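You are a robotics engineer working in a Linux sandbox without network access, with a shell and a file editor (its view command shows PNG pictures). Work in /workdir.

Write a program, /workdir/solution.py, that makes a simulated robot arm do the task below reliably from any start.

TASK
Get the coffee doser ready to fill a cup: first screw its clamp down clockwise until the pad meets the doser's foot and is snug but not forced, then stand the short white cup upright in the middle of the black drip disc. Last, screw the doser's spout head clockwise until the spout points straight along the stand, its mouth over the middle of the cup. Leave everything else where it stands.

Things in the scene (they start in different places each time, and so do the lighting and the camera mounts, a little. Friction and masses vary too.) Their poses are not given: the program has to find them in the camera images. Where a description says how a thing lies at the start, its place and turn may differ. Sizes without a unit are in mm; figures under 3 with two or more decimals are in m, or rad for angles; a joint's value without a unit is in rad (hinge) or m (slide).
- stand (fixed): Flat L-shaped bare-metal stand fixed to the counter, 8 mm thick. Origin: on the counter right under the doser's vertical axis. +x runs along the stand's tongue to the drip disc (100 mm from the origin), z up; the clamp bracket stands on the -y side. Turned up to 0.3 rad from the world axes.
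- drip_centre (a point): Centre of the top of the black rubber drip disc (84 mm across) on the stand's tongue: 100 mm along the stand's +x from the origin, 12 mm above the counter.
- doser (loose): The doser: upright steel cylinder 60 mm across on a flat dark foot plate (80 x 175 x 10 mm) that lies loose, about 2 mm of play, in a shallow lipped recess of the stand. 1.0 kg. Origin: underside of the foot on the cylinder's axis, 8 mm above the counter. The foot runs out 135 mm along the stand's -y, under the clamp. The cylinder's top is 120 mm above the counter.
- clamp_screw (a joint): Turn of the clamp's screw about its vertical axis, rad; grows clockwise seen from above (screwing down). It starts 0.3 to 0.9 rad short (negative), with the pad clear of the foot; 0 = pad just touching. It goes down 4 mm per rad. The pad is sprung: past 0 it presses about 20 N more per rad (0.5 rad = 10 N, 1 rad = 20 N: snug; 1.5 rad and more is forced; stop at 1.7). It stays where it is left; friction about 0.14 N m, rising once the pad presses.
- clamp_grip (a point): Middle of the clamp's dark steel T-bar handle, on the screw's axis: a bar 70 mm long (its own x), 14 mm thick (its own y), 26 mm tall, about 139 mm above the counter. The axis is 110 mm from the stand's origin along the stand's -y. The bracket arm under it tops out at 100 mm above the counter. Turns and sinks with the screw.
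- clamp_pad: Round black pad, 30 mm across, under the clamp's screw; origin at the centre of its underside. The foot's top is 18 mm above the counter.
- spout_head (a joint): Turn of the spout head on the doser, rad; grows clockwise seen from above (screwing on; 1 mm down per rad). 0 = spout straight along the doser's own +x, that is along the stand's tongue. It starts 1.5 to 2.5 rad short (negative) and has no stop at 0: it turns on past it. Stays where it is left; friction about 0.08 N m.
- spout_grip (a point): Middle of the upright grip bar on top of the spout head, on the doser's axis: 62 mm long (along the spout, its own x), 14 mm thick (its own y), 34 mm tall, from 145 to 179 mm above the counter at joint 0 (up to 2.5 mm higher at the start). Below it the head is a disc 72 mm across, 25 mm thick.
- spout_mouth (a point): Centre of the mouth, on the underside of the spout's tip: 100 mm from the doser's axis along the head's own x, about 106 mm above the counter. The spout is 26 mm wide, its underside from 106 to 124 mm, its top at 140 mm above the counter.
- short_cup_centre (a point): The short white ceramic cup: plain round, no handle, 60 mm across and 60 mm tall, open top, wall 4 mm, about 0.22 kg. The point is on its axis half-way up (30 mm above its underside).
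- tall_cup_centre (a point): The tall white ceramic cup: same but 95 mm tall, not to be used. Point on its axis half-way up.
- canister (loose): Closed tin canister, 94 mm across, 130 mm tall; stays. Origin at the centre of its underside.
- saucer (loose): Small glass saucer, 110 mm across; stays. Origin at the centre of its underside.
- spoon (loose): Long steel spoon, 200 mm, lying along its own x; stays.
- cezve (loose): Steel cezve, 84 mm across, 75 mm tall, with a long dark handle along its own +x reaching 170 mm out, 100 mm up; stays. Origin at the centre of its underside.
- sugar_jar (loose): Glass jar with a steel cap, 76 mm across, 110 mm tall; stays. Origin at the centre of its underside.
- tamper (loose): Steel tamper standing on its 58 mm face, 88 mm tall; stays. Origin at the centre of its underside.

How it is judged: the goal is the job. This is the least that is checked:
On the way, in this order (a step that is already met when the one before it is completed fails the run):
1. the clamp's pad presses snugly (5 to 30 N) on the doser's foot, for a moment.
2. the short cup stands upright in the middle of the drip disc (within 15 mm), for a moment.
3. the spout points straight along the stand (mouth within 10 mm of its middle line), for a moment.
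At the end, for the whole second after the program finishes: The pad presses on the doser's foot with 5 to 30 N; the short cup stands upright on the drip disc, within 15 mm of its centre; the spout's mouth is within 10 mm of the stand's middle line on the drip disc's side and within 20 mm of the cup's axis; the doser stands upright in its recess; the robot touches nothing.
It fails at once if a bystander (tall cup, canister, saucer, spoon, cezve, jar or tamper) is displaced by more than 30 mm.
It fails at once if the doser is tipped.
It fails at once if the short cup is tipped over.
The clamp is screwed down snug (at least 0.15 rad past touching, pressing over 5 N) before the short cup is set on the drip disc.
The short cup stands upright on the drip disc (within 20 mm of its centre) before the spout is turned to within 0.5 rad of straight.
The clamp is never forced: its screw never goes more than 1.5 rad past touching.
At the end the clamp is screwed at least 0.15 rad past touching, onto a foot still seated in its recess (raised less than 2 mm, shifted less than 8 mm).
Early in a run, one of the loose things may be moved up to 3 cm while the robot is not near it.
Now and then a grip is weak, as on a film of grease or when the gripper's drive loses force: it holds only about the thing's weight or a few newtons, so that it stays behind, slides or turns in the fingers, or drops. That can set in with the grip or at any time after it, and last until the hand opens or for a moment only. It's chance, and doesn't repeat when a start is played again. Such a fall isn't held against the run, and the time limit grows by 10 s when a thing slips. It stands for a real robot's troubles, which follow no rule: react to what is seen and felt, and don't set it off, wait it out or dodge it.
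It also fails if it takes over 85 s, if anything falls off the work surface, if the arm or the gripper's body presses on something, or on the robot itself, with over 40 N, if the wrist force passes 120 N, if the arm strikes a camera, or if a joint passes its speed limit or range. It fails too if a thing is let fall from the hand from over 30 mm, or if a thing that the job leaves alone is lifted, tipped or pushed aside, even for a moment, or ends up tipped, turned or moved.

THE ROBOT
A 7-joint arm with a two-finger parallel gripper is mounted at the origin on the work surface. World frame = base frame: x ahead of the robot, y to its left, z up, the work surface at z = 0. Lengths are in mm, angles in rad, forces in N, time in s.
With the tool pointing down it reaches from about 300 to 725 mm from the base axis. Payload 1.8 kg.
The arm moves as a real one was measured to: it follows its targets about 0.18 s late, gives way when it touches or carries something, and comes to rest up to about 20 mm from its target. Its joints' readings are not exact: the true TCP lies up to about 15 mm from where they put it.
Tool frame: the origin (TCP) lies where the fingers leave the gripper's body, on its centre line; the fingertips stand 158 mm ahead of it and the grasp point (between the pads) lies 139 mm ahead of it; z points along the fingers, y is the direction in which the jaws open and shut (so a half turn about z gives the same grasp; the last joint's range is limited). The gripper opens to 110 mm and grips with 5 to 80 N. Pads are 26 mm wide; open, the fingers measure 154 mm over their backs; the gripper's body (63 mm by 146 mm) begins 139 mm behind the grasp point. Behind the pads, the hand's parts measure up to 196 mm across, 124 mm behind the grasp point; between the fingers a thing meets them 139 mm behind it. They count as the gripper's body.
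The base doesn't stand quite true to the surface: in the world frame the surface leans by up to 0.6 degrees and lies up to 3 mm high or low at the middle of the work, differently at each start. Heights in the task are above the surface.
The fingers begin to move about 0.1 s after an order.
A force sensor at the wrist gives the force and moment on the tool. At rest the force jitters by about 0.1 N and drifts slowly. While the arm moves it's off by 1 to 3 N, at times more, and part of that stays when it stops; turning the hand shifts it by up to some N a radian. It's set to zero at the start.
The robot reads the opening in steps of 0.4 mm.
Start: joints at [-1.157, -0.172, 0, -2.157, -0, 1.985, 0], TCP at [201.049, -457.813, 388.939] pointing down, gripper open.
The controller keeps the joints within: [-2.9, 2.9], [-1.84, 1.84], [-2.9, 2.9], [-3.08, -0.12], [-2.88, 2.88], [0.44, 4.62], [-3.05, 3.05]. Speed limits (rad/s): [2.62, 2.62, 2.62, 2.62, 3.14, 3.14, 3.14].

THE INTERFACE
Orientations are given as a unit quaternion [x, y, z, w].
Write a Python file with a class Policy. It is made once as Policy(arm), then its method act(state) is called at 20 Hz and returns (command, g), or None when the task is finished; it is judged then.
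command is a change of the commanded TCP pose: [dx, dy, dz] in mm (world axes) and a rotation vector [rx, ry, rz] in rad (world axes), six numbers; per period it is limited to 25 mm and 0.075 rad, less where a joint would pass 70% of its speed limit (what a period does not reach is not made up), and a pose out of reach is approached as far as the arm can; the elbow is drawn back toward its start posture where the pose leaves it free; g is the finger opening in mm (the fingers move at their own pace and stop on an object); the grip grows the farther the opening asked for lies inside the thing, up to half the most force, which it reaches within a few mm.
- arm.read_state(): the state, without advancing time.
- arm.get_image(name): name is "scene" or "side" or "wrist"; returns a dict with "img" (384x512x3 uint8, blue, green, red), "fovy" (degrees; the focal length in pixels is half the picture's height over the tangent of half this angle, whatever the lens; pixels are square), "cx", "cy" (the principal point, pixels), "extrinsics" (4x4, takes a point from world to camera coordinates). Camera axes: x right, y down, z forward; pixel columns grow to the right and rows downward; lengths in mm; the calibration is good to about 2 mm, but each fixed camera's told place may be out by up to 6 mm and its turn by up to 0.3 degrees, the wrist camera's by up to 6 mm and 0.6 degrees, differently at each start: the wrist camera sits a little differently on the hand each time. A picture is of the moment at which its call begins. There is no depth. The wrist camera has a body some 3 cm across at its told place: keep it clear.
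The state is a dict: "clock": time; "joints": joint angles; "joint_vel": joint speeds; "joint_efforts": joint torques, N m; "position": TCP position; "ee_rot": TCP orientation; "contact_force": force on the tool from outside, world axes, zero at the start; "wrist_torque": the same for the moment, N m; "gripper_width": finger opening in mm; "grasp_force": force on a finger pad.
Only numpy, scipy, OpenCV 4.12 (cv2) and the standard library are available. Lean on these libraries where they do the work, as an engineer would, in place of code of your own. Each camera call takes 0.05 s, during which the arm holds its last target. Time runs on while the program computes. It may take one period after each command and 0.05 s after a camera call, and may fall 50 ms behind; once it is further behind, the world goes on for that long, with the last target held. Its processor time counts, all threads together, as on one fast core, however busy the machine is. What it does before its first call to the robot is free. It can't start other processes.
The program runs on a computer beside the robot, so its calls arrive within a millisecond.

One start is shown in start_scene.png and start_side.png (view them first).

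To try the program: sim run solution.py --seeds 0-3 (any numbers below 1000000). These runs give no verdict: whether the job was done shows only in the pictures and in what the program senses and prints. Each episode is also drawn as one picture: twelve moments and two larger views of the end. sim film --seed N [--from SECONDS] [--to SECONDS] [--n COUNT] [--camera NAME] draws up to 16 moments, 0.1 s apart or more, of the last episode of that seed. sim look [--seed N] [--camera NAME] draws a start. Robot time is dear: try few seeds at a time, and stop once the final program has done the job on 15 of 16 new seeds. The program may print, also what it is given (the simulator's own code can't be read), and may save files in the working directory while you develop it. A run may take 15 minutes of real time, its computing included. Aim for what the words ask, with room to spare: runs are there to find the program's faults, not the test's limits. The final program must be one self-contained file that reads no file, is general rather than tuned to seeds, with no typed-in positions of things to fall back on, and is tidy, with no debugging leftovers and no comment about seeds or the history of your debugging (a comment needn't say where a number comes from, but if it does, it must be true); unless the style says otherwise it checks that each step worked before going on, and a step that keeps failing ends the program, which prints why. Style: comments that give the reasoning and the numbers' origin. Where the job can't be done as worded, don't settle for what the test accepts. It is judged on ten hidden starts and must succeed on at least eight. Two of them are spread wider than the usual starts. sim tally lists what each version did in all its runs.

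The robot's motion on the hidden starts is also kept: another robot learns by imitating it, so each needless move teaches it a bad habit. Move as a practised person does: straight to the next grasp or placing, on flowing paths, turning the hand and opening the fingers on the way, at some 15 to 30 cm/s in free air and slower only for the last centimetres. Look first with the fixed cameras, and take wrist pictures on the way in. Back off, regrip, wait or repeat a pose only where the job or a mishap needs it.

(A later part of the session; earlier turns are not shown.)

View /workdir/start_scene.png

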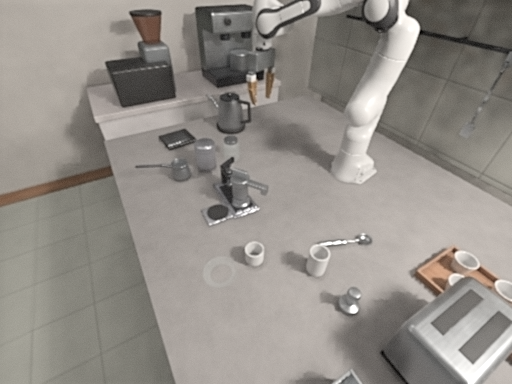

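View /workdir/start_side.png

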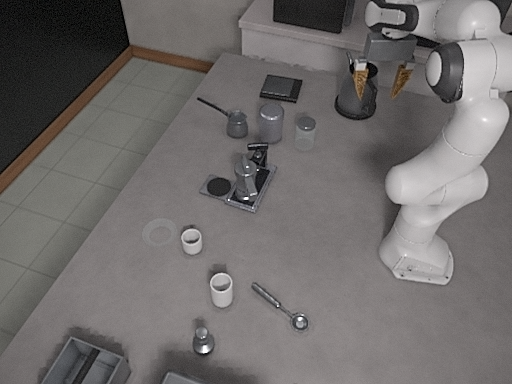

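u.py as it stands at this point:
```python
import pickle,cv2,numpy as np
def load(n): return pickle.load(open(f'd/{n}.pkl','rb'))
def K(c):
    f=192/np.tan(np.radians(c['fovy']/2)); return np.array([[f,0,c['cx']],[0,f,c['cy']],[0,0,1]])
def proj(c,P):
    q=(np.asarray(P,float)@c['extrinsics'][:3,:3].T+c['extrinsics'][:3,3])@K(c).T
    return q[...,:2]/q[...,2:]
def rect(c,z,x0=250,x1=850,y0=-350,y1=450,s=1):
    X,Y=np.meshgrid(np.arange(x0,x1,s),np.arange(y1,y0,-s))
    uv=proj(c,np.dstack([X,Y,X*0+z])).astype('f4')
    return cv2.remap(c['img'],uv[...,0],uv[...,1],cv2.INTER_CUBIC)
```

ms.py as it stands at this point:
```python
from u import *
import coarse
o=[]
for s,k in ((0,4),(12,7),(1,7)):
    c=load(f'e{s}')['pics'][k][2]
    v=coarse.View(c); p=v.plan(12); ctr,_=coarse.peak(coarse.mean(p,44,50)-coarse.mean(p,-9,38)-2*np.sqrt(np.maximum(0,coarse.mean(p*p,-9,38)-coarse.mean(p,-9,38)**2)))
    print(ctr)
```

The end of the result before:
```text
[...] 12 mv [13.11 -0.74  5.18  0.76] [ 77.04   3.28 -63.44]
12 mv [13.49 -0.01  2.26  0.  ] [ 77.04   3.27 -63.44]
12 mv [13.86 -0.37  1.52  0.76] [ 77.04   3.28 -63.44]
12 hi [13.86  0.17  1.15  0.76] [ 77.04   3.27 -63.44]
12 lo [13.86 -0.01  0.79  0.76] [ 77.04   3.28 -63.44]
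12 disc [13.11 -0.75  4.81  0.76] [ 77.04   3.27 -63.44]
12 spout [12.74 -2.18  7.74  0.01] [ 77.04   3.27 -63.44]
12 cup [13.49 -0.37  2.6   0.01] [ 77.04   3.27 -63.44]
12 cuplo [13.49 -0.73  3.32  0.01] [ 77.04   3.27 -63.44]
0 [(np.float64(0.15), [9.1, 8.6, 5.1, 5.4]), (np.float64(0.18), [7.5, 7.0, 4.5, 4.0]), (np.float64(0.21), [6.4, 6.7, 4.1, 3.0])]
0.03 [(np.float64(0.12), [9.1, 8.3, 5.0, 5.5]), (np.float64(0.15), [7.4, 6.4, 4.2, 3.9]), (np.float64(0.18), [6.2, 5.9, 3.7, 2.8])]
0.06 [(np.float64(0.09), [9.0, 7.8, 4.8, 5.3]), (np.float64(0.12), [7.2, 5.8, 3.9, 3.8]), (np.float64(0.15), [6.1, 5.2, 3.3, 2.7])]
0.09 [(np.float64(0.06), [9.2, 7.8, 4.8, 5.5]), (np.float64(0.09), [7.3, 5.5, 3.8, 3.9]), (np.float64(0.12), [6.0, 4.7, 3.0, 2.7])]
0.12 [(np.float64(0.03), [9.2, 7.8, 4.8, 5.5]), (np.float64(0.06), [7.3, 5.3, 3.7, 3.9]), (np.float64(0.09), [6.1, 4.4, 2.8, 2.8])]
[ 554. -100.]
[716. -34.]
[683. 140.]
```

```bash
cd /workdir; cat > ms.py <<'E'
from u import *
o=[]
for i in (0,4,5,10,12,15,16,23):
    im=load(f'g{i}')['wrist']['img']
    a=np.hstack([im[185:245,130:190],im[185:245,312:372]])
    f=a.astype('f4'); ch=np.clip((f[...,2]-f[...,0])/(f[...,2]+f[...,0]+20)*600,0,255).astype('u1')
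    o.append(cv2.resize(np.hstack([a,np.dstack([ch]*3)]),None,fx=4,fy=4,interpolation=cv2.INTER_NEAREST))
cv2.imwrite('pics/a.png',np.vstack([np.hstack(o[i:i+2]) for i in (0,2,4,6)]))
o=[]
for s,k,ctr,th in ((0,4,(554,-100),-.28),(12,7,(716,-34),-.25),(1,7,(683,140),.27)):
    c=load(f'e{s}')['pics'][k][2]
    X,Y=np.meshgrid(np.arange(-90,180,.4),np.arange(100,-220,-.4))
    R=np.array([[np.cos(th),-np.sin(th)],[np.sin(th),np.cos(th)]])
    P=np.dstack([X-100,Y])@R.T+ctr
    uv=proj(c,np.dstack([P,X*0+10])).astype('f4')
    im=cv2.remap(c['img'],uv[...,0],uv[...,1],cv2.INTER_CUBIC)
    for x in range(-80,180,20):
        for y in range(-200,100,20): cv2.circle(im,(int((x+90)/.4),int((100-y)/.4)),1+2*(x%100==0 and y%100==0),(0,0,255),-1)
    o.append(im)
cv2.imwrite('pics/b.png',np.hstack(o))
E
python3 ms.py
```

View /workdir/pics/a.png

View /workdir/pics/b.png

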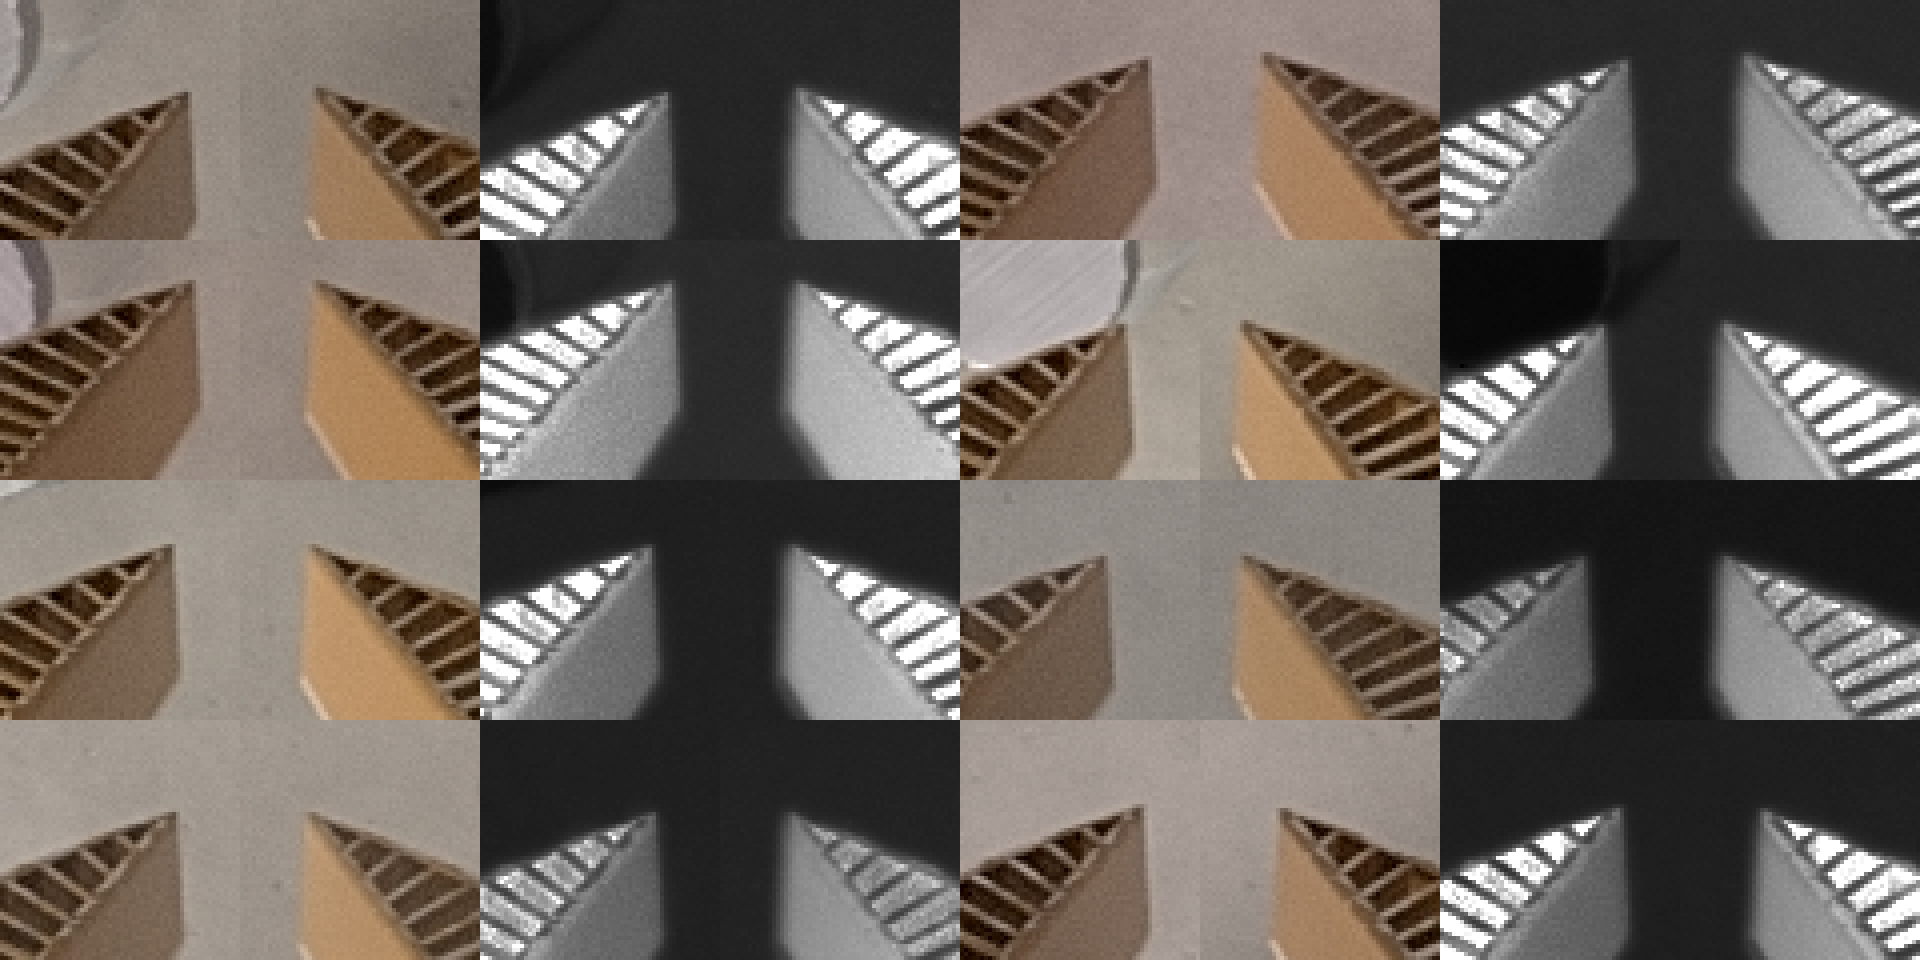

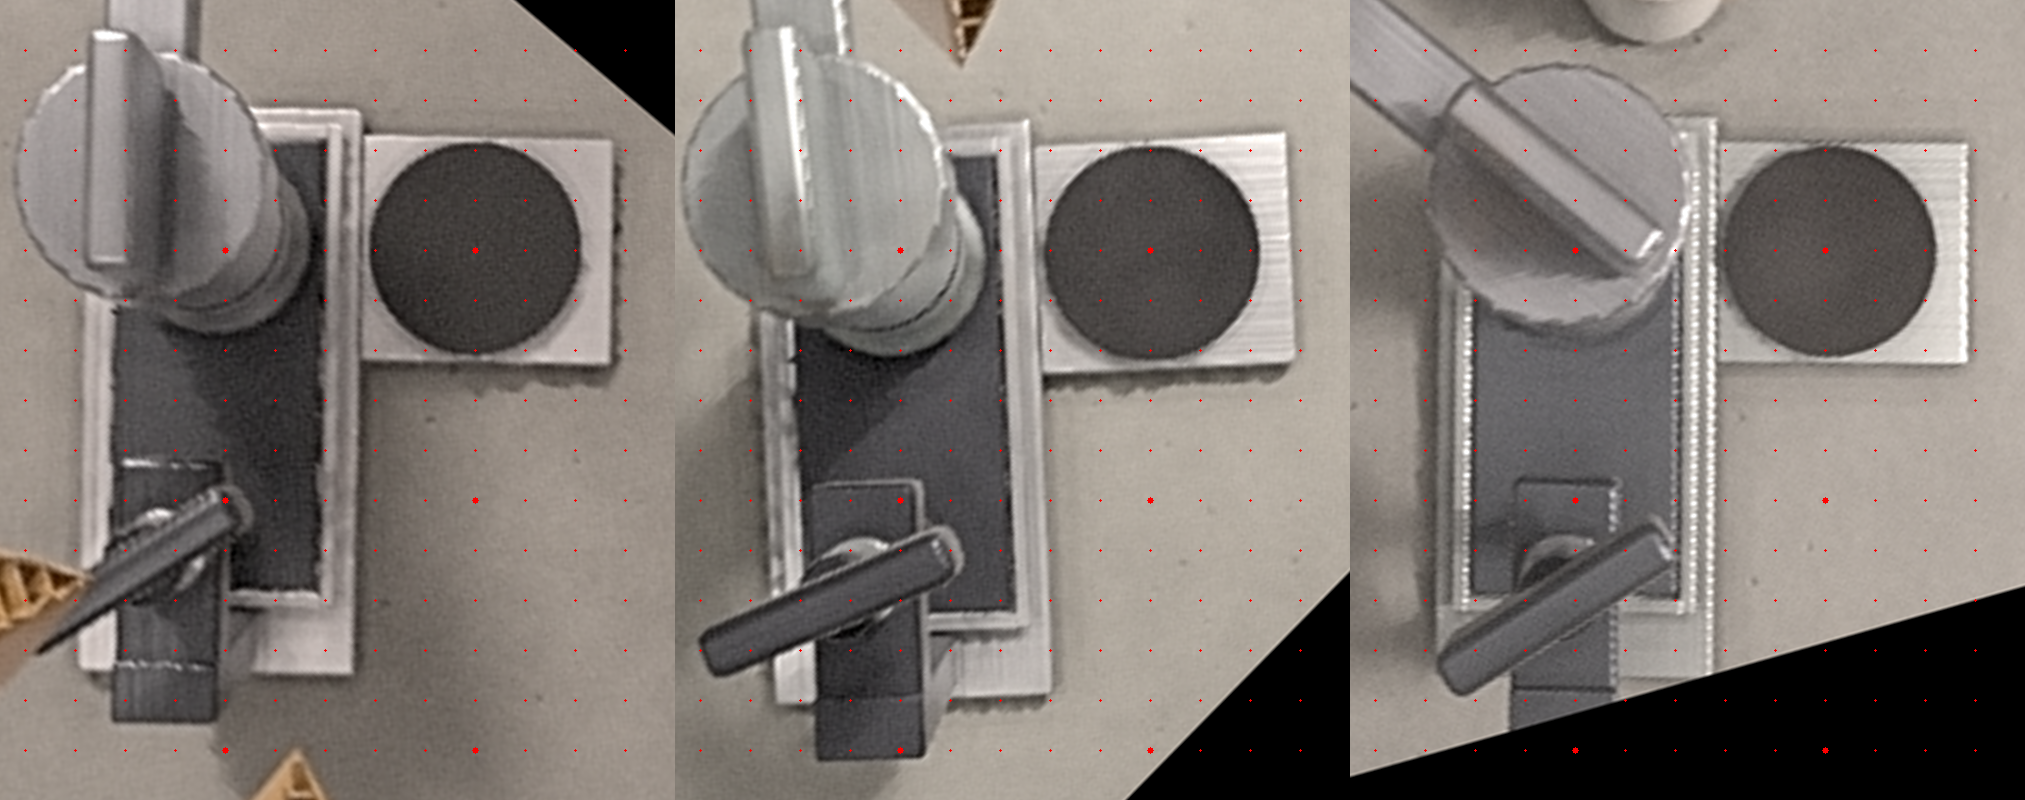

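```bash
cd /workdir; cat > vis.py <<'E'
import itertools

import cv2
import numpy as np
from scipy import ndimage, optimize
from scipy.spatial.transform import Rotation

cv2.setNumThreads(1)  # all threads count against the clock, so more gain nothing

# ---- Sizes (mm, rad), from the task unless marked "seen" (read off wrist pictures) ----
DISC = np.array([100.0, 0.0, 12.0])     # centre of the drip disc's top, stand frame
DISC_R = 42.0
CLAMP = np.array([0.0, -110.0, 0.0])    # foot of the clamp screw's axis, stand frame
CUP_R, CUP_WALL, CUP_H, TALL_H = 30.0, 4.0, 60.0, 95.0
BAR_THICK = 14.0                        # T-bar and spout grip alike
TIP_AHEAD, GRASP_AHEAD = 158.0, 139.0   # fingertips and grasp point, from the TCP
TIP_BELOW = TIP_AHEAD - GRASP_AHEAD
PAD_HALF = 13.0

# The stand's state is one vector: origin, yaw, a small lean, and how far the T-bar and
# the spout stand anticlockwise of the stand's +x (that is, minus their joint values).
YAW, LEAN, BAR, SPOUT = 3, slice(4, 6), 6, 7
PITCH = {BAR: 4.0, SPOUT: 1.0}          # mm of rise per rad anticlockwise


def turn_z(angle):
    c, s = np.cos(angle), np.sin(angle)
    return np.array([[c, -s, 0.0], [s, c, 0.0], [0.0, 0.0, 1.0]])


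def on_stand(stand, points):
    """Stand frame to world frame."""
    lean = cv2.Rodrigues(np.append(stand[LEAN], 0.0))[0]
    return points @ (lean @ turn_z(stand[YAW])).T + stand[:3]


# ======================================== Vision ========================================

def orange(img):
    """How orange each pixel is: high on the fingers, near 0 on all the grey things."""
    blue, _, red = cv2.split(img.astype(np.float32))
    return (red - blue) / (red + blue + 20)


class View:
    """A picture with its camera. Brightness is kept as a logarithm, so that contrasts
    are ratios and do not depend on the lighting. `shift` corrects the camera's place."""

    def __init__(self, shot, shift=(0, 0, 0), wrist=False):
        img = shot["img"]
        grey = cv2.cvtColor(img, cv2.COLOR_BGR2GRAY).astype(np.float32)
        self.log = cv2.GaussianBlur(np.log(grey + 8), (0, 0), 0.6)
        f = img.shape[0] / 2 / np.tan(np.radians(shot["fovy"]) / 2)
        lens = np.array([[f, 0, shot["cx"]], [0, f, shot["cy"]], [0, 0, 1]])
        pose = np.linalg.inv(shot["extrinsics"])
        self.eye = pose[:3, 3] + shift
        self.matrix = lens @ pose[:3, :3].T
        self.blind = np.ones(grey.shape, np.uint8)
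        self.blind[4:-4, 4:-4] = 0
        if wrist:
            # The fingers hide the picture from their tips down, the hand below row 290 (seen).
            fingers = cv2.morphologyEx((orange(img[180:]) > 0.14).view(np.uint8),
                                       cv2.MORPH_OPEN, np.ones((3, 3), np.uint8))
            self.blind[180:] |= cv2.dilate(fingers, np.ones((9, 9), np.uint8))
            self.blind[290:] = 1

    def project(self, points):
        q = (points - self.eye) @ self.matrix.T
        return q[..., :2] / q[..., 2:]

    def sample(self, uv):
        return ndimage.map_coordinates(self.log, [uv[..., 1], uv[..., 0]], order=1, mode="nearest")

    def sees(self, uv, blind=None):
        blind = self.blind if blind is None else blind
        u, v = np.moveaxis(np.rint(uv).astype(int), -1, 0)
        return blind[v.clip(0, blind.shape[0] - 1), u.clip(0, blind.shape[1] - 1)] == 0

    def across(self, points, normals):
        """Pixels of level edge points, and the unit direction across each edge there."""
        uv = self.project(points)
        along = self.project(points + normals @ turn_z(np.pi / 2).T) - uv
        along /= np.linalg.norm(along, axis=-1, keepdims=True)
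        return uv, np.stack([-along[..., 1], along[..., 0]], -1)

    def agreement(self, points, normals, signs):
        """Per point, -1..1: is there an edge here? A sign of +1 asks for brighter outside,
        -1 for darker, 0 for either. It saturates, so one glint cannot outvote an outline."""
        uv, out = self.across(points, normals)
        step = self.sample(uv + 1.2 * out) - self.sample(uv - 1.2 * out)
        return np.tanh(np.where(signs, signs * step, abs(step)) / 0.2) * self.sees(uv)

    def nearest_edges(self, points, normals, signs, reach):
        """For each point the best edge within `reach` pixels: pixel, direction, weight."""
        uv, out = self.across(points, normals)
        steps = np.arange(-reach - 1, reach + 1.1, 0.5)
        profile = self.sample(uv[:, None] + steps[:, None] * out[:, None])
        slope, steps = profile[:, 4:] - profile[:, :-4], steps[2:-2]
        slope = np.where(signs[:, None], signs[:, None] * slope, abs(slope))
        best = (slope * np.exp(-0.5 * (steps / reach) ** 2)).argmax(1).clip(1, len(steps) - 2)
        a, b, c = (slope[np.arange(len(uv)), best + k] for k in (-1, 0, 1))
        fine = (0.25 * (c - a) / np.maximum(2 * b - a - c, 1e-3)).clip(-0.5, 0.5)
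        return uv + (steps[best] + fine)[:, None] * out, out, np.clip(b / 0.25 - 0.15, 0, 1)


class Grid:
    """A level patch of the world, for searching round things in rectified pictures."""

    def __init__(self, centre, half, cell):
        self.cell = cell
        ticks = np.arange(-half, half + cell / 2, cell)
        self.xy = np.dstack(np.meshgrid(centre[0] + ticks, centre[1] + ticks))

    def picture(self, view, z):
        corner = np.append(self.xy[0, 0], z) - view.eye
        warp = view.matrix @ np.column_stack([[self.cell, 0, 0], [0, self.cell, 0], corner])
        return cv2.warpPerspective(view.log, warp, self.xy.shape[:2], borderMode=cv2.BORDER_REPLICATE,
                                   flags=cv2.INTER_LINEAR | cv2.WARP_INVERSE_MAP)

    def ring(self, picture, inner, outer):
        """Mean of the picture over a ring round every cell."""
        n = int(outer / self.cell) + 1
        r = np.hypot(*np.mgrid[-n:n + 1, -n:n + 1]) * self.cell
        k = np.clip((r - inner) / self.cell + 0.5, 0, 1) * np.clip((outer - r) / self.cell + 0.5, 0, 1)
        return cv2.filter2D(picture, -1, (k / k.sum()).astype(np.float32))

    def disc_score(self, view, z):
        """An evenly dark circle of the drip disc's size with brighter metal round it."""
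        p = self.picture(view, z)
        inside = self.ring(p, -9, DISC_R - 4)
        spread = np.sqrt(np.maximum(self.ring(p * p, -9, DISC_R - 4) - inside ** 2, 0))
        return self.ring(p, DISC_R + 2, DISC_R + 8) - inside - 0.5 * spread

    def rim_score(self, view, z):
        """A thin bright circle of a cup's size. Local contrast is saturated first, so a
        complete faint rim beats a few bright glints."""
        p = self.picture(view, z)
        p = np.tanh((p - cv2.GaussianBlur(p, (0, 0), 5 / self.cell)) / 0.08)
        mid = CUP_R - CUP_WALL / 2
        return (self.ring(p, mid - 2, mid + 2)
                - 0.5 * (self.ring(p, mid - 8, mid - 4) + self.ring(p, mid + 4, mid + 8)))

    def distance(self, point):
        return np.linalg.norm(self.xy - point[:2], axis=-1)

    def peak(self, score, allowed=True):
        score = np.where(allowed, score, -np.inf)
        at = np.unravel_index(score.argmax(), score.shape)
        return self.xy[at].copy(), score[at]


def circle(radius, x=0.0, y=0.0, n=40):
    """Points and outward normals of a level circle."""
    a = np.linspace(0, 2 * np.pi, n, endpoint=False)
    normals = np.column_stack([np.cos(a), np.sin(a), 0 * a])
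    return radius * normals + [x, y, 0], normals


def box(x0, x1, y0, y1):
    """Points about 5 mm apart and outward normals of a level rectangle."""
    corners = np.array([[x0, y0, 0], [x1, y0, 0], [x1, y1, 0], [x0, y1, 0]], float)
    points, normals = [], []
    for a, b in zip(corners, np.roll(corners, -1, 0)):
        length = np.linalg.norm(b - a)
        points.append(np.linspace(a, b, int(length / 5) + 2)[1:-1])
        normals.append(np.tile(turn_z(-np.pi / 2) @ (b - a) / length, (len(points[-1]), 1)))
    return np.vstack(points), np.vstack(normals)


class Part:
    """An upright prism of the stand. `sign` as in View.agreement; None for a part that
    only hides others. A part with a `joint` turns about the vertical through `axis`."""

    def __init__(self, outline, bottom, top, sign, joint=None, axis=(0, 0, 0)):
        self.points, self.normals = outline
        self.bottom, self.top, self.sign = bottom, top, sign
        self.joint, self.axis = joint, np.array(axis, float)

    def place(self, stand, heights):
        """The outline in the world at the given height(s), and its normals."""
        angle = stand[self.joint] if self.joint else 0.0
        points = self.points @ turn_z(angle).T + self.axis
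        points[:, 2] = heights + PITCH.get(self.joint, 0.0) * angle
        return on_stand(stand, points), self.normals @ turn_z(angle + stand[YAW]).T

    def edge_heights(self, stand, view):
        """A dark part shows only its silhouette, which on the camera's side is its bottom
        edge. A steel part shows its top edge all round."""
        points, normals = self.place(stand, self.top)
        facing = ((view.eye - points) * normals).sum(1) > 0
        return np.where(facing & bool(self.sign), self.bottom, self.top)


SPOUT_GRIP = Part(box(-31, 31, -7, 7), 145, 179, 0, SPOUT)
T_BAR = Part(box(-35, 35, -7, 7), 126, 152, 0, BAR, CLAMP)
SPOUT_ARM = Part(box(30, 113, -13, 13), 124, 140, 0, SPOUT)
PARTS = [  # from the top down, so that each may hide those after it
    SPOUT_GRIP,
    T_BAR,
    Part(circle(36), 120, 145, 0),                      # head
    SPOUT_ARM,
    Part(box(-17, 17, -168, -88), 80, 100, None),       # bracket arm (seen)
    Part(box(-17, 17, -168, -146), 8, 100, None),       # bracket post (seen)
    Part(circle(33), 18, 120, None),                    # cylinder, with its collar (seen)
    Part(box(-40, 40, -135, 40), 16, 18, 1),            # foot, where it clears the lip
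    Part(circle(DISC_R, *DISC[:2], n=60), 8, 12, 1),    # drip disc
    Part(box(-55, 55, -170, 55), 0, 8, 0),              # plate (seen)
    Part(box(50, 155, -46, 46), 0, 8, 0),               # tongue (seen)
]


def hide(blind, view, points):
    hull = cv2.convexHull(view.project(points).clip(-2000, 2000).astype(np.int32))
    cv2.fillConvexPoly(blind, hull, 1)
    cv2.polylines(blind, [hull], True, 1, 5)


def stand_edges(stand, view, cup=None):
    """The stand's edges that `view` can see: a function from a (nearby) state to their
    world points, their normals and their signs. `cup` is the foot of a cup in the way."""
    blind = view.blind.copy()
    if cup is not None:
        hide(blind, view, np.vstack([circle(CUP_R + 2)[0] + cup + [0, 0, z] for z in (0, CUP_H)]))
    shown, normals, signs = [], [], []
    for part in PARTS:
        if part.sign is not None:
            heights = part.edge_heights(stand, view)
            points, outward = part.place(stand, heights)
            keep = view.sees(view.project(points), blind)
            shown.append((part, heights, keep))
            normals.append(outward[keep])
            signs.append(np.full(keep.sum(), part.sign))
        hide(blind, view, np.vstack([part.place(stand, z)[0] for z in (part.bottom, part.top)]))

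    def points_at(state):
        return np.vstack([part.place(state, heights)[0][keep] for part, heights, keep in shown])

    return points_at, np.vstack(normals), np.concatenate(signs)


def fit_edges(view, points_at, normals, signs, state, prior, slack, reach):
    """Pull a model onto the picture's edges; `slack` is how far each entry of the state
    may be expected to stray from `prior`. Returns the state and the share of edge points
    that ended within a pixel and a half of an edge. The steps are small, so the model is
    linearised once and the robust solver works on that."""
    target, out, weight = view.nearest_edges(points_at(state), normals, signs, reach)
    if reach > 4:
        weight = weight * (signs != 0)  # edges of unknown sign mislead over a long reach

    def miss(step):
        return ((view.project(points_at(state + step * slack)) - target) * out).sum(1)

    start = miss(np.zeros(len(state)))
    slope = np.column_stack([(miss(0.05 * e) - start) / 0.05 for e in np.eye(len(state))])
    # Neighbouring edge points err together, so each counts as good to 2 pixels only.
    a, b = slope * weight[:, None] / 2, start * weight / 2
    step, soft = np.zeros(len(state)), 0.15 * reach
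    for _ in range(6):
        w = 1 / (1 + ((a @ step + b) / soft) ** 2)
        step = np.linalg.solve(a.T @ (a * w[:, None]) + np.eye(len(state)),
                               (prior - state) / slack - a.T @ (b * w))
    return state + step * slack, np.mean((abs(start + slope @ step) < 1.5) & (weight > 0.1))


def best_angle(view, stand, joint, angles):
    """The angle of the T-bar or the spout whose top edges the picture supports best."""
    parts = [T_BAR] if joint == BAR else [SPOUT_GRIP, SPOUT_ARM]
    placed = []
    for angle in angles:
        trial = stand.copy()
        trial[joint] = angle
        placed.append(np.hstack([part.place(trial, part.top) for part in parts]))
    points, normals = np.swapaxes(placed, 0, 1)
    return angles[view.agreement(points, normals, 0).sum(1).argmax()]


def fit_stand(view, stand, search=None, cup=None):
    """Refine the stand's state on a wrist picture. `search` maps a joint to the angles to
    try for it. Returns None if the picture does not bear the result out."""
    prior = stand.copy()
    prior[LEAN] = 0  # the base, the joints and the mount each lean by a fraction of a degree
    slack = np.array([15, 15, 10, 0.08, 0.012, 0.012, 0.1, 0.1])
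    for reach in (9, 5):
        stand, _ = fit_edges(view, *stand_edges(stand, view, cup), stand, prior, slack, reach)
    for joint, angles in (search or {}).items():
        stand[joint] = prior[joint] = best_angle(view, stand, joint, angles)
    for reach in (3, 2):
        edges = stand_edges(stand, view, cup)
        stand, share = fit_edges(view, *edges, stand, prior, slack, reach)
    DBG.update(share=share, n=len(edges[2]))
    return stand if share > 0.55 and len(edges[2]) > 100 else None


RIM = np.hstack([circle(CUP_R - 0.2), circle(CUP_R - CUP_WALL - 0.2)])  # flats of the polygon
RIM[1] = np.vstack([circle(1)[1]] * 2)
RIM_SIGNS = np.repeat([-1, 1], len(RIM[0]) // 2)  # the rim is brighter than both its sides


def fit_cup(view, cup, radius, height=CUP_H, rise=6.0):
    """Find the foot of a cup within `radius` of `cup`, and some `rise` above or below it,
    from its rim in a wrist picture. Returns None if there is no such rim."""
    grid = Grid(cup, radius + CUP_R + 12, 1.5)
    xy, _ = grid.peak(grid.rim_score(view, cup[2] + height), grid.distance(cup) <= radius)
    cup = prior = np.append(xy, cup[2])
    for reach in (4, 3, 2):
        keep = view.sees(view.project(RIM[0] + cup + [0, 0, height]))
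        if keep.mean() < 0.4:
            return None
        rim = RIM[0][keep] + [0, 0, height]
        cup, share = fit_edges(view, rim.__add__, RIM[1][keep], RIM_SIGNS[keep],
                               cup, prior, np.array([10, 10, rise]), reach)
    DBG.update(share=share, n=keep.sum())
    return cup if share > 0.55 else None


def find_stand(shots):
    """The stand's rough state from the two fixed cameras, and for each camera the shift
    that makes both put the drip disc in the same place. None if there is no disc."""
    views = [View(shot) for shot in shots]
    grid = Grid((500, 0), 400, 4.0)  # all that the arm can reach in front of it
    scores = [grid.disc_score(view, DISC[2]) for view in views]
    # The cameras may disagree by some 15 mm, hence the dilation.
    rough, score = grid.peak(scores[0] + cv2.dilate(scores[1], np.ones((9, 9), np.uint8)))
    if score < 0.5:
        return None
    grid = Grid(rough, 80, 1.5)
    seen = [grid.peak(grid.disc_score(view, DISC[2]), grid.distance(rough) < 25)[0] for view in views]
    disc = np.append(np.mean(seen, 0), DISC[2])
    shifts = [np.append(disc[:2] - xy, 0) for xy in seen]
    views = [View(shot, shift) for shot, shift in zip(shots, shifts)]

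    def support(stand):
        total = 0
        for view in views:
            points_at, normals, signs = stand_edges(stand, view)
            total += view.agreement(points_at(stand), normals, signs).sum()
        return total

    # T-bar and spout start in the middle of their ranges until the wrist camera sees them.
    trials = [np.r_[disc - turn_z(yaw) @ DISC, yaw, 0, 0, 0.6, 2.0] for yaw in np.arange(-0.6, 0.61, 0.04)]
    return max(trials, key=support), shifts


def find_cups(views, stand):
    """Feet of the short and the tall cup from the fixed cameras, None for one not seen.
    Both views put a rim in the same place only when rectified at its true height, which
    tells the two cups apart."""
    grid = Grid((500, 100), 420, 3.0)
    free = (grid.distance(stand) > 80) & (grid.distance(on_stand(stand, CLAMP)) > 80)
    cups = []
    for height in (CUP_H, TALL_H):
        a, b = (grid.rim_score(view, height) for view in views)
        near = np.ones((3, 3), np.uint8)
        sc=np.minimum(cv2.dilate(a, near), cv2.dilate(b, near)) + 0.2 * (a + b)
        xy, score = grid.peak(sc, free)
        DBG[height]=(score,grid.peak(sc,free&(grid.distance(xy)>20))[1])
        cups.append(np.append(xy, 0.0) if score > 0.5 else None)
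    return cups


def mount_error(shot, state):
    """Where the wrist camera really sits on the hand, less where it is told to (tool
    frame). The fingertips are at known places, so the camera is shifted until they appear
    where they do; whatever is near the fingers is then measured true to them."""
    view, tint = View(shot), cv2.GaussianBlur(orange(shot["img"]), (0, 0), 0.7)
    hand = Rotation.from_quat(state["ee_rot"]).as_matrix()
    half = state["gripper_width"] / 2
    points, seen = [], []
    for side in (-1, 1):
        corner = hand @ [PAD_HALF, side * half, TIP_AHEAD] + state["position"]
        u, v = np.rint(view.project(corner)).astype(int)
        patch = cv2.resize(tint[v - 20:v + 40, u - 24:u + 24], None, fx=4, fy=4)
        if side > 0:
            patch = patch[:, ::-1]  # now the finger comes in from the left either way
        ground = np.median(patch[:, -12:])
        face = np.median(patch[170:200, 30:50])
        finger = patch > (ground + min(face, ground + 0.25)) / 2
        finger = cv2.morphologyEx(finger.view(np.uint8), cv2.MORPH_OPEN, np.ones((3, 3), np.uint8))
        rows = np.flatnonzero(finger.any(1))
        if len(rows) < 100:
            return np.zeros(3)
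        # The tip is a short edge running down from the finger's topmost corner.
        edge = rows[16:88]
        ends = finger.shape[1] - finger[edge, ::-1].argmax(1)
        column = np.polyval(np.polyfit(edge, ends, 1), rows[0]) / 4
        points.append(corner)
        seen.append([u - 0.5 - side * (column - 24), v - 20.5 + rows[0] / 4])
    fit = optimize.least_squares(
        lambda shift: (view.project(np.array(points) - hand @ shift) - seen).ravel(), np.zeros(3))
    return fit.x
DBG={}
E
cat > t1.py <<'E'
from u import load
from vis import *
import time
np.set_printoptions(precision=2,suppress=True,linewidth=200)
M=[];o=[]
def draw(img,view,stand,s=2):
    im=cv2.resize(img,None,fx=s,fy=s,interpolation=cv2.INTER_CUBIC)
    f,_,_=stand_edges(stand,view)
    for u in view.project(f(stand)): cv2.circle(im,tuple(((u+.5)*s-.5).round().astype(int)),1,(0,0,255),-1)
    return im
if __name__=='__main__':
  for i in range(24):
    d=load(f'g{i}'); t=time.time(); shots=[d['scene'],d['side']]
    st,sh=find_stand(shots); t1=time.time(); vs=[View(a,b) for a,b in zip(shots,sh)]
    cu=find_cups(vs,st); t2=time.time(); m=mount_error(d['wrist'],d['st']); M.append(m)
    print(i,st[:4],cu,np.array(DBG[60]),np.array(DBG[95]),m,'%.2f %.2f'%(t1-t,t2-t1))
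    u=(vs[1].project(st[:3])*3).astype(int)
    o.append(draw(d['side']['img'],vs[1],st,3)[u[1]-200:u[1]+80,u[0]-160:u[0]+160])
  print(np.mean(M,0),np.std(M,0))
  cv2.imwrite('pics/a.png',np.vstack([np.hstack(o[i:i+6]) for i in range(0,24,6)]))
E
python3 t1.py
```

View /workdir/pics/a.png

```text
0 [454.58 -51.79   0.    -0.32] [array([533., 193.,   0.]), array([449., 256.,   0.])] [1.18 0.3 ] [0.98 0.31] [ 2.03 -2.22  4.76] 0.53 0.15
1 [573.87 128.73   0.     0.24] [array([551., 250.,   0.]), array([593., 352.,   0.])] [1.31 0.36] [1.55 0.35] [1.49 2.91 3.19] 0.54 0.16
2 [612.37  52.02   0.    -0.24] [array([578., 262.,   0.]), array([446., 316.,   0.])] [1.13 0.28] [1.05 0.3 ] [ 3.44 -2.21  1.35] 0.65 0.16
3 [587.58 -99.5    0.     0.04] [array([437., 349.,   0.]), array([593., 316.,   0.])] [1.19 0.31] [1.25 0.28] [-1.18 -1.04  4.34] 0.66 0.17
4 [571.87  68.77   0.    -0.24] [array([578., 277.,   0.]), array([512., 355.,   0.])] [1.33 0.36] [1.23 0.35] [-2.06 -0.93 -2.07] 0.43 0.12
5 [533.72 137.72   0.    -0.12] [array([545., 397.,   0.]), array([488., 301.,   0.])] [1.46 0.29] [1.27 0.29] [-5.34 -2.56 -0.45] 0.58 0.13
6 [526.72 -47.03   0.    -0.12] [array([632., 268.,   0.]), array([452., 328.,   0.])] [1.28 0.35] [1.24 0.31] [-0.37 -2.6   6.61] 0.51 0.11
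7 [563.03 -57.57   0.    -0.16] [array([410., 226.,   0.]), array([602., 295.,   0.])] [1.07 0.35] [1.43 0.32] [-0.23  0.28  3.  ] 0.49 0.12
8 [505.03  58.32   0.     0.16] [array([656., 250.,   0.]), array([425., 283.,   0.])] [1.33 0.33] [1.11 0.32] [0.5  0.35 3.34] 0.40 0.11
9 [479.24  32.88   0.     0.2 ] [array([536., 238.,   0.]), array([629., 349.,   0.])] [1.19 0.32] [1.42 0.35] [-1.24 -3.5   3.91] 0.37 0.11
10 [504.74  19.12   0.    -0.2 ] [array([554., 400.,   0.]), array([548., 295.,   0.])] [1.32 0.28] [1.23 0.27] [ 2.47  2.88 -0.72] 0.40 0.11
11 [ 549.33 -111.54    0.     -0.32] [array([548., 241.,   0.]), array([437., 307.,   0.])] [1.19 0.28] [1.13 0.28] [ 4.23 -3.34 -0.6 ] 0.39 0.11
12 [614.62   7.27   0.    -0.24] [None, None] [0.28 0.27] [0.44 0.28] [-2.76 -0.09  5.34] 0.38 0.11
13 [501.53  49.93   0.    -0.16] [array([521., 331.,   0.]), array([428., 370.,   0.])] [1.19 0.34] [1.19 0.33] [-1.49 -4.32  5.71] 0.39 0.11
14 [ 493.49 -124.87    0.      0.2 ] [array([668., 256.,   0.]), array([518., 331.,   0.])] [1.07 0.28] [1.17 0.3 ] [ 1.01 -1.8   4.75] 0.38 0.13
15 [475.58 -11.29   0.    -0.32] [array([479., 394.,   0.]), array([506., 307.,   0.])] [0.95 0.26] [0.99 0.3 ] [-0.54  4.62  5.34] 0.49 0.13
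16 [546.47  48.72   0.    -0.12] [array([656., 265.,   0.]), array([464., 340.,   0.])] [1.26 0.32] [1.05 0.37] [ 2.47 -0.26  5.12] 0.42 0.11
17 [613.57 -61.01   0.    -0.08] [array([572., 301.,   0.]), array([434., 286.,   0.])] [1.29 0.29] [1.18 0.27] [-4.15 -0.43  5.72] 0.40 0.11
18 [485.62  -9.73   0.    -0.24] [array([587., 346.,   0.]), array([470., 355.,   0.])] [1.38 0.35] [1.3  0.26] [ 2.12 -1.72  6.85] 0.37 0.11
19 [514.89  52.89   0.    -0.28] [array([524., 226.,   0.]), array([494., 346.,   0.])] [1.13 0.32] [1.25 0.27] [0.16 2.04 0.97] 0.37 0.11
20 [473.75   0.25   0.     0.  ] [array([554., 304.,   0.]), array([446., 301.,   0.])] [1.25 0.32] [1.16 0.32] [-0.77 -1.14  5.16] 0.47 0.14
21 [570.62 -37.73   0.    -0.24] [array([488., 217.,   0.]), array([434., 361.,   0.])] [1.07 0.28] [1.25 0.27] [-3.3  -1.98  4.  ] 0.47 0.11
22 [599.07  65.26   0.     0.08] [array([611., 364.,   0.]), array([488., 325.,   0.])] [1.41 0.28] [1.31 0.41] [ 1.23 -2.11  0.59] 0.38 0.12
23 [502.12 -12.73   0.    -0.24] [array([410., 379.,   0.]), array([557., 286.,   0.])] [1.24 0.41] [1.31 0.29] [ 0.83 -2.09  7.48] 0.39 0.14
[-0.06 -0.88  3.49] [2.33 2.15 2.62]
```

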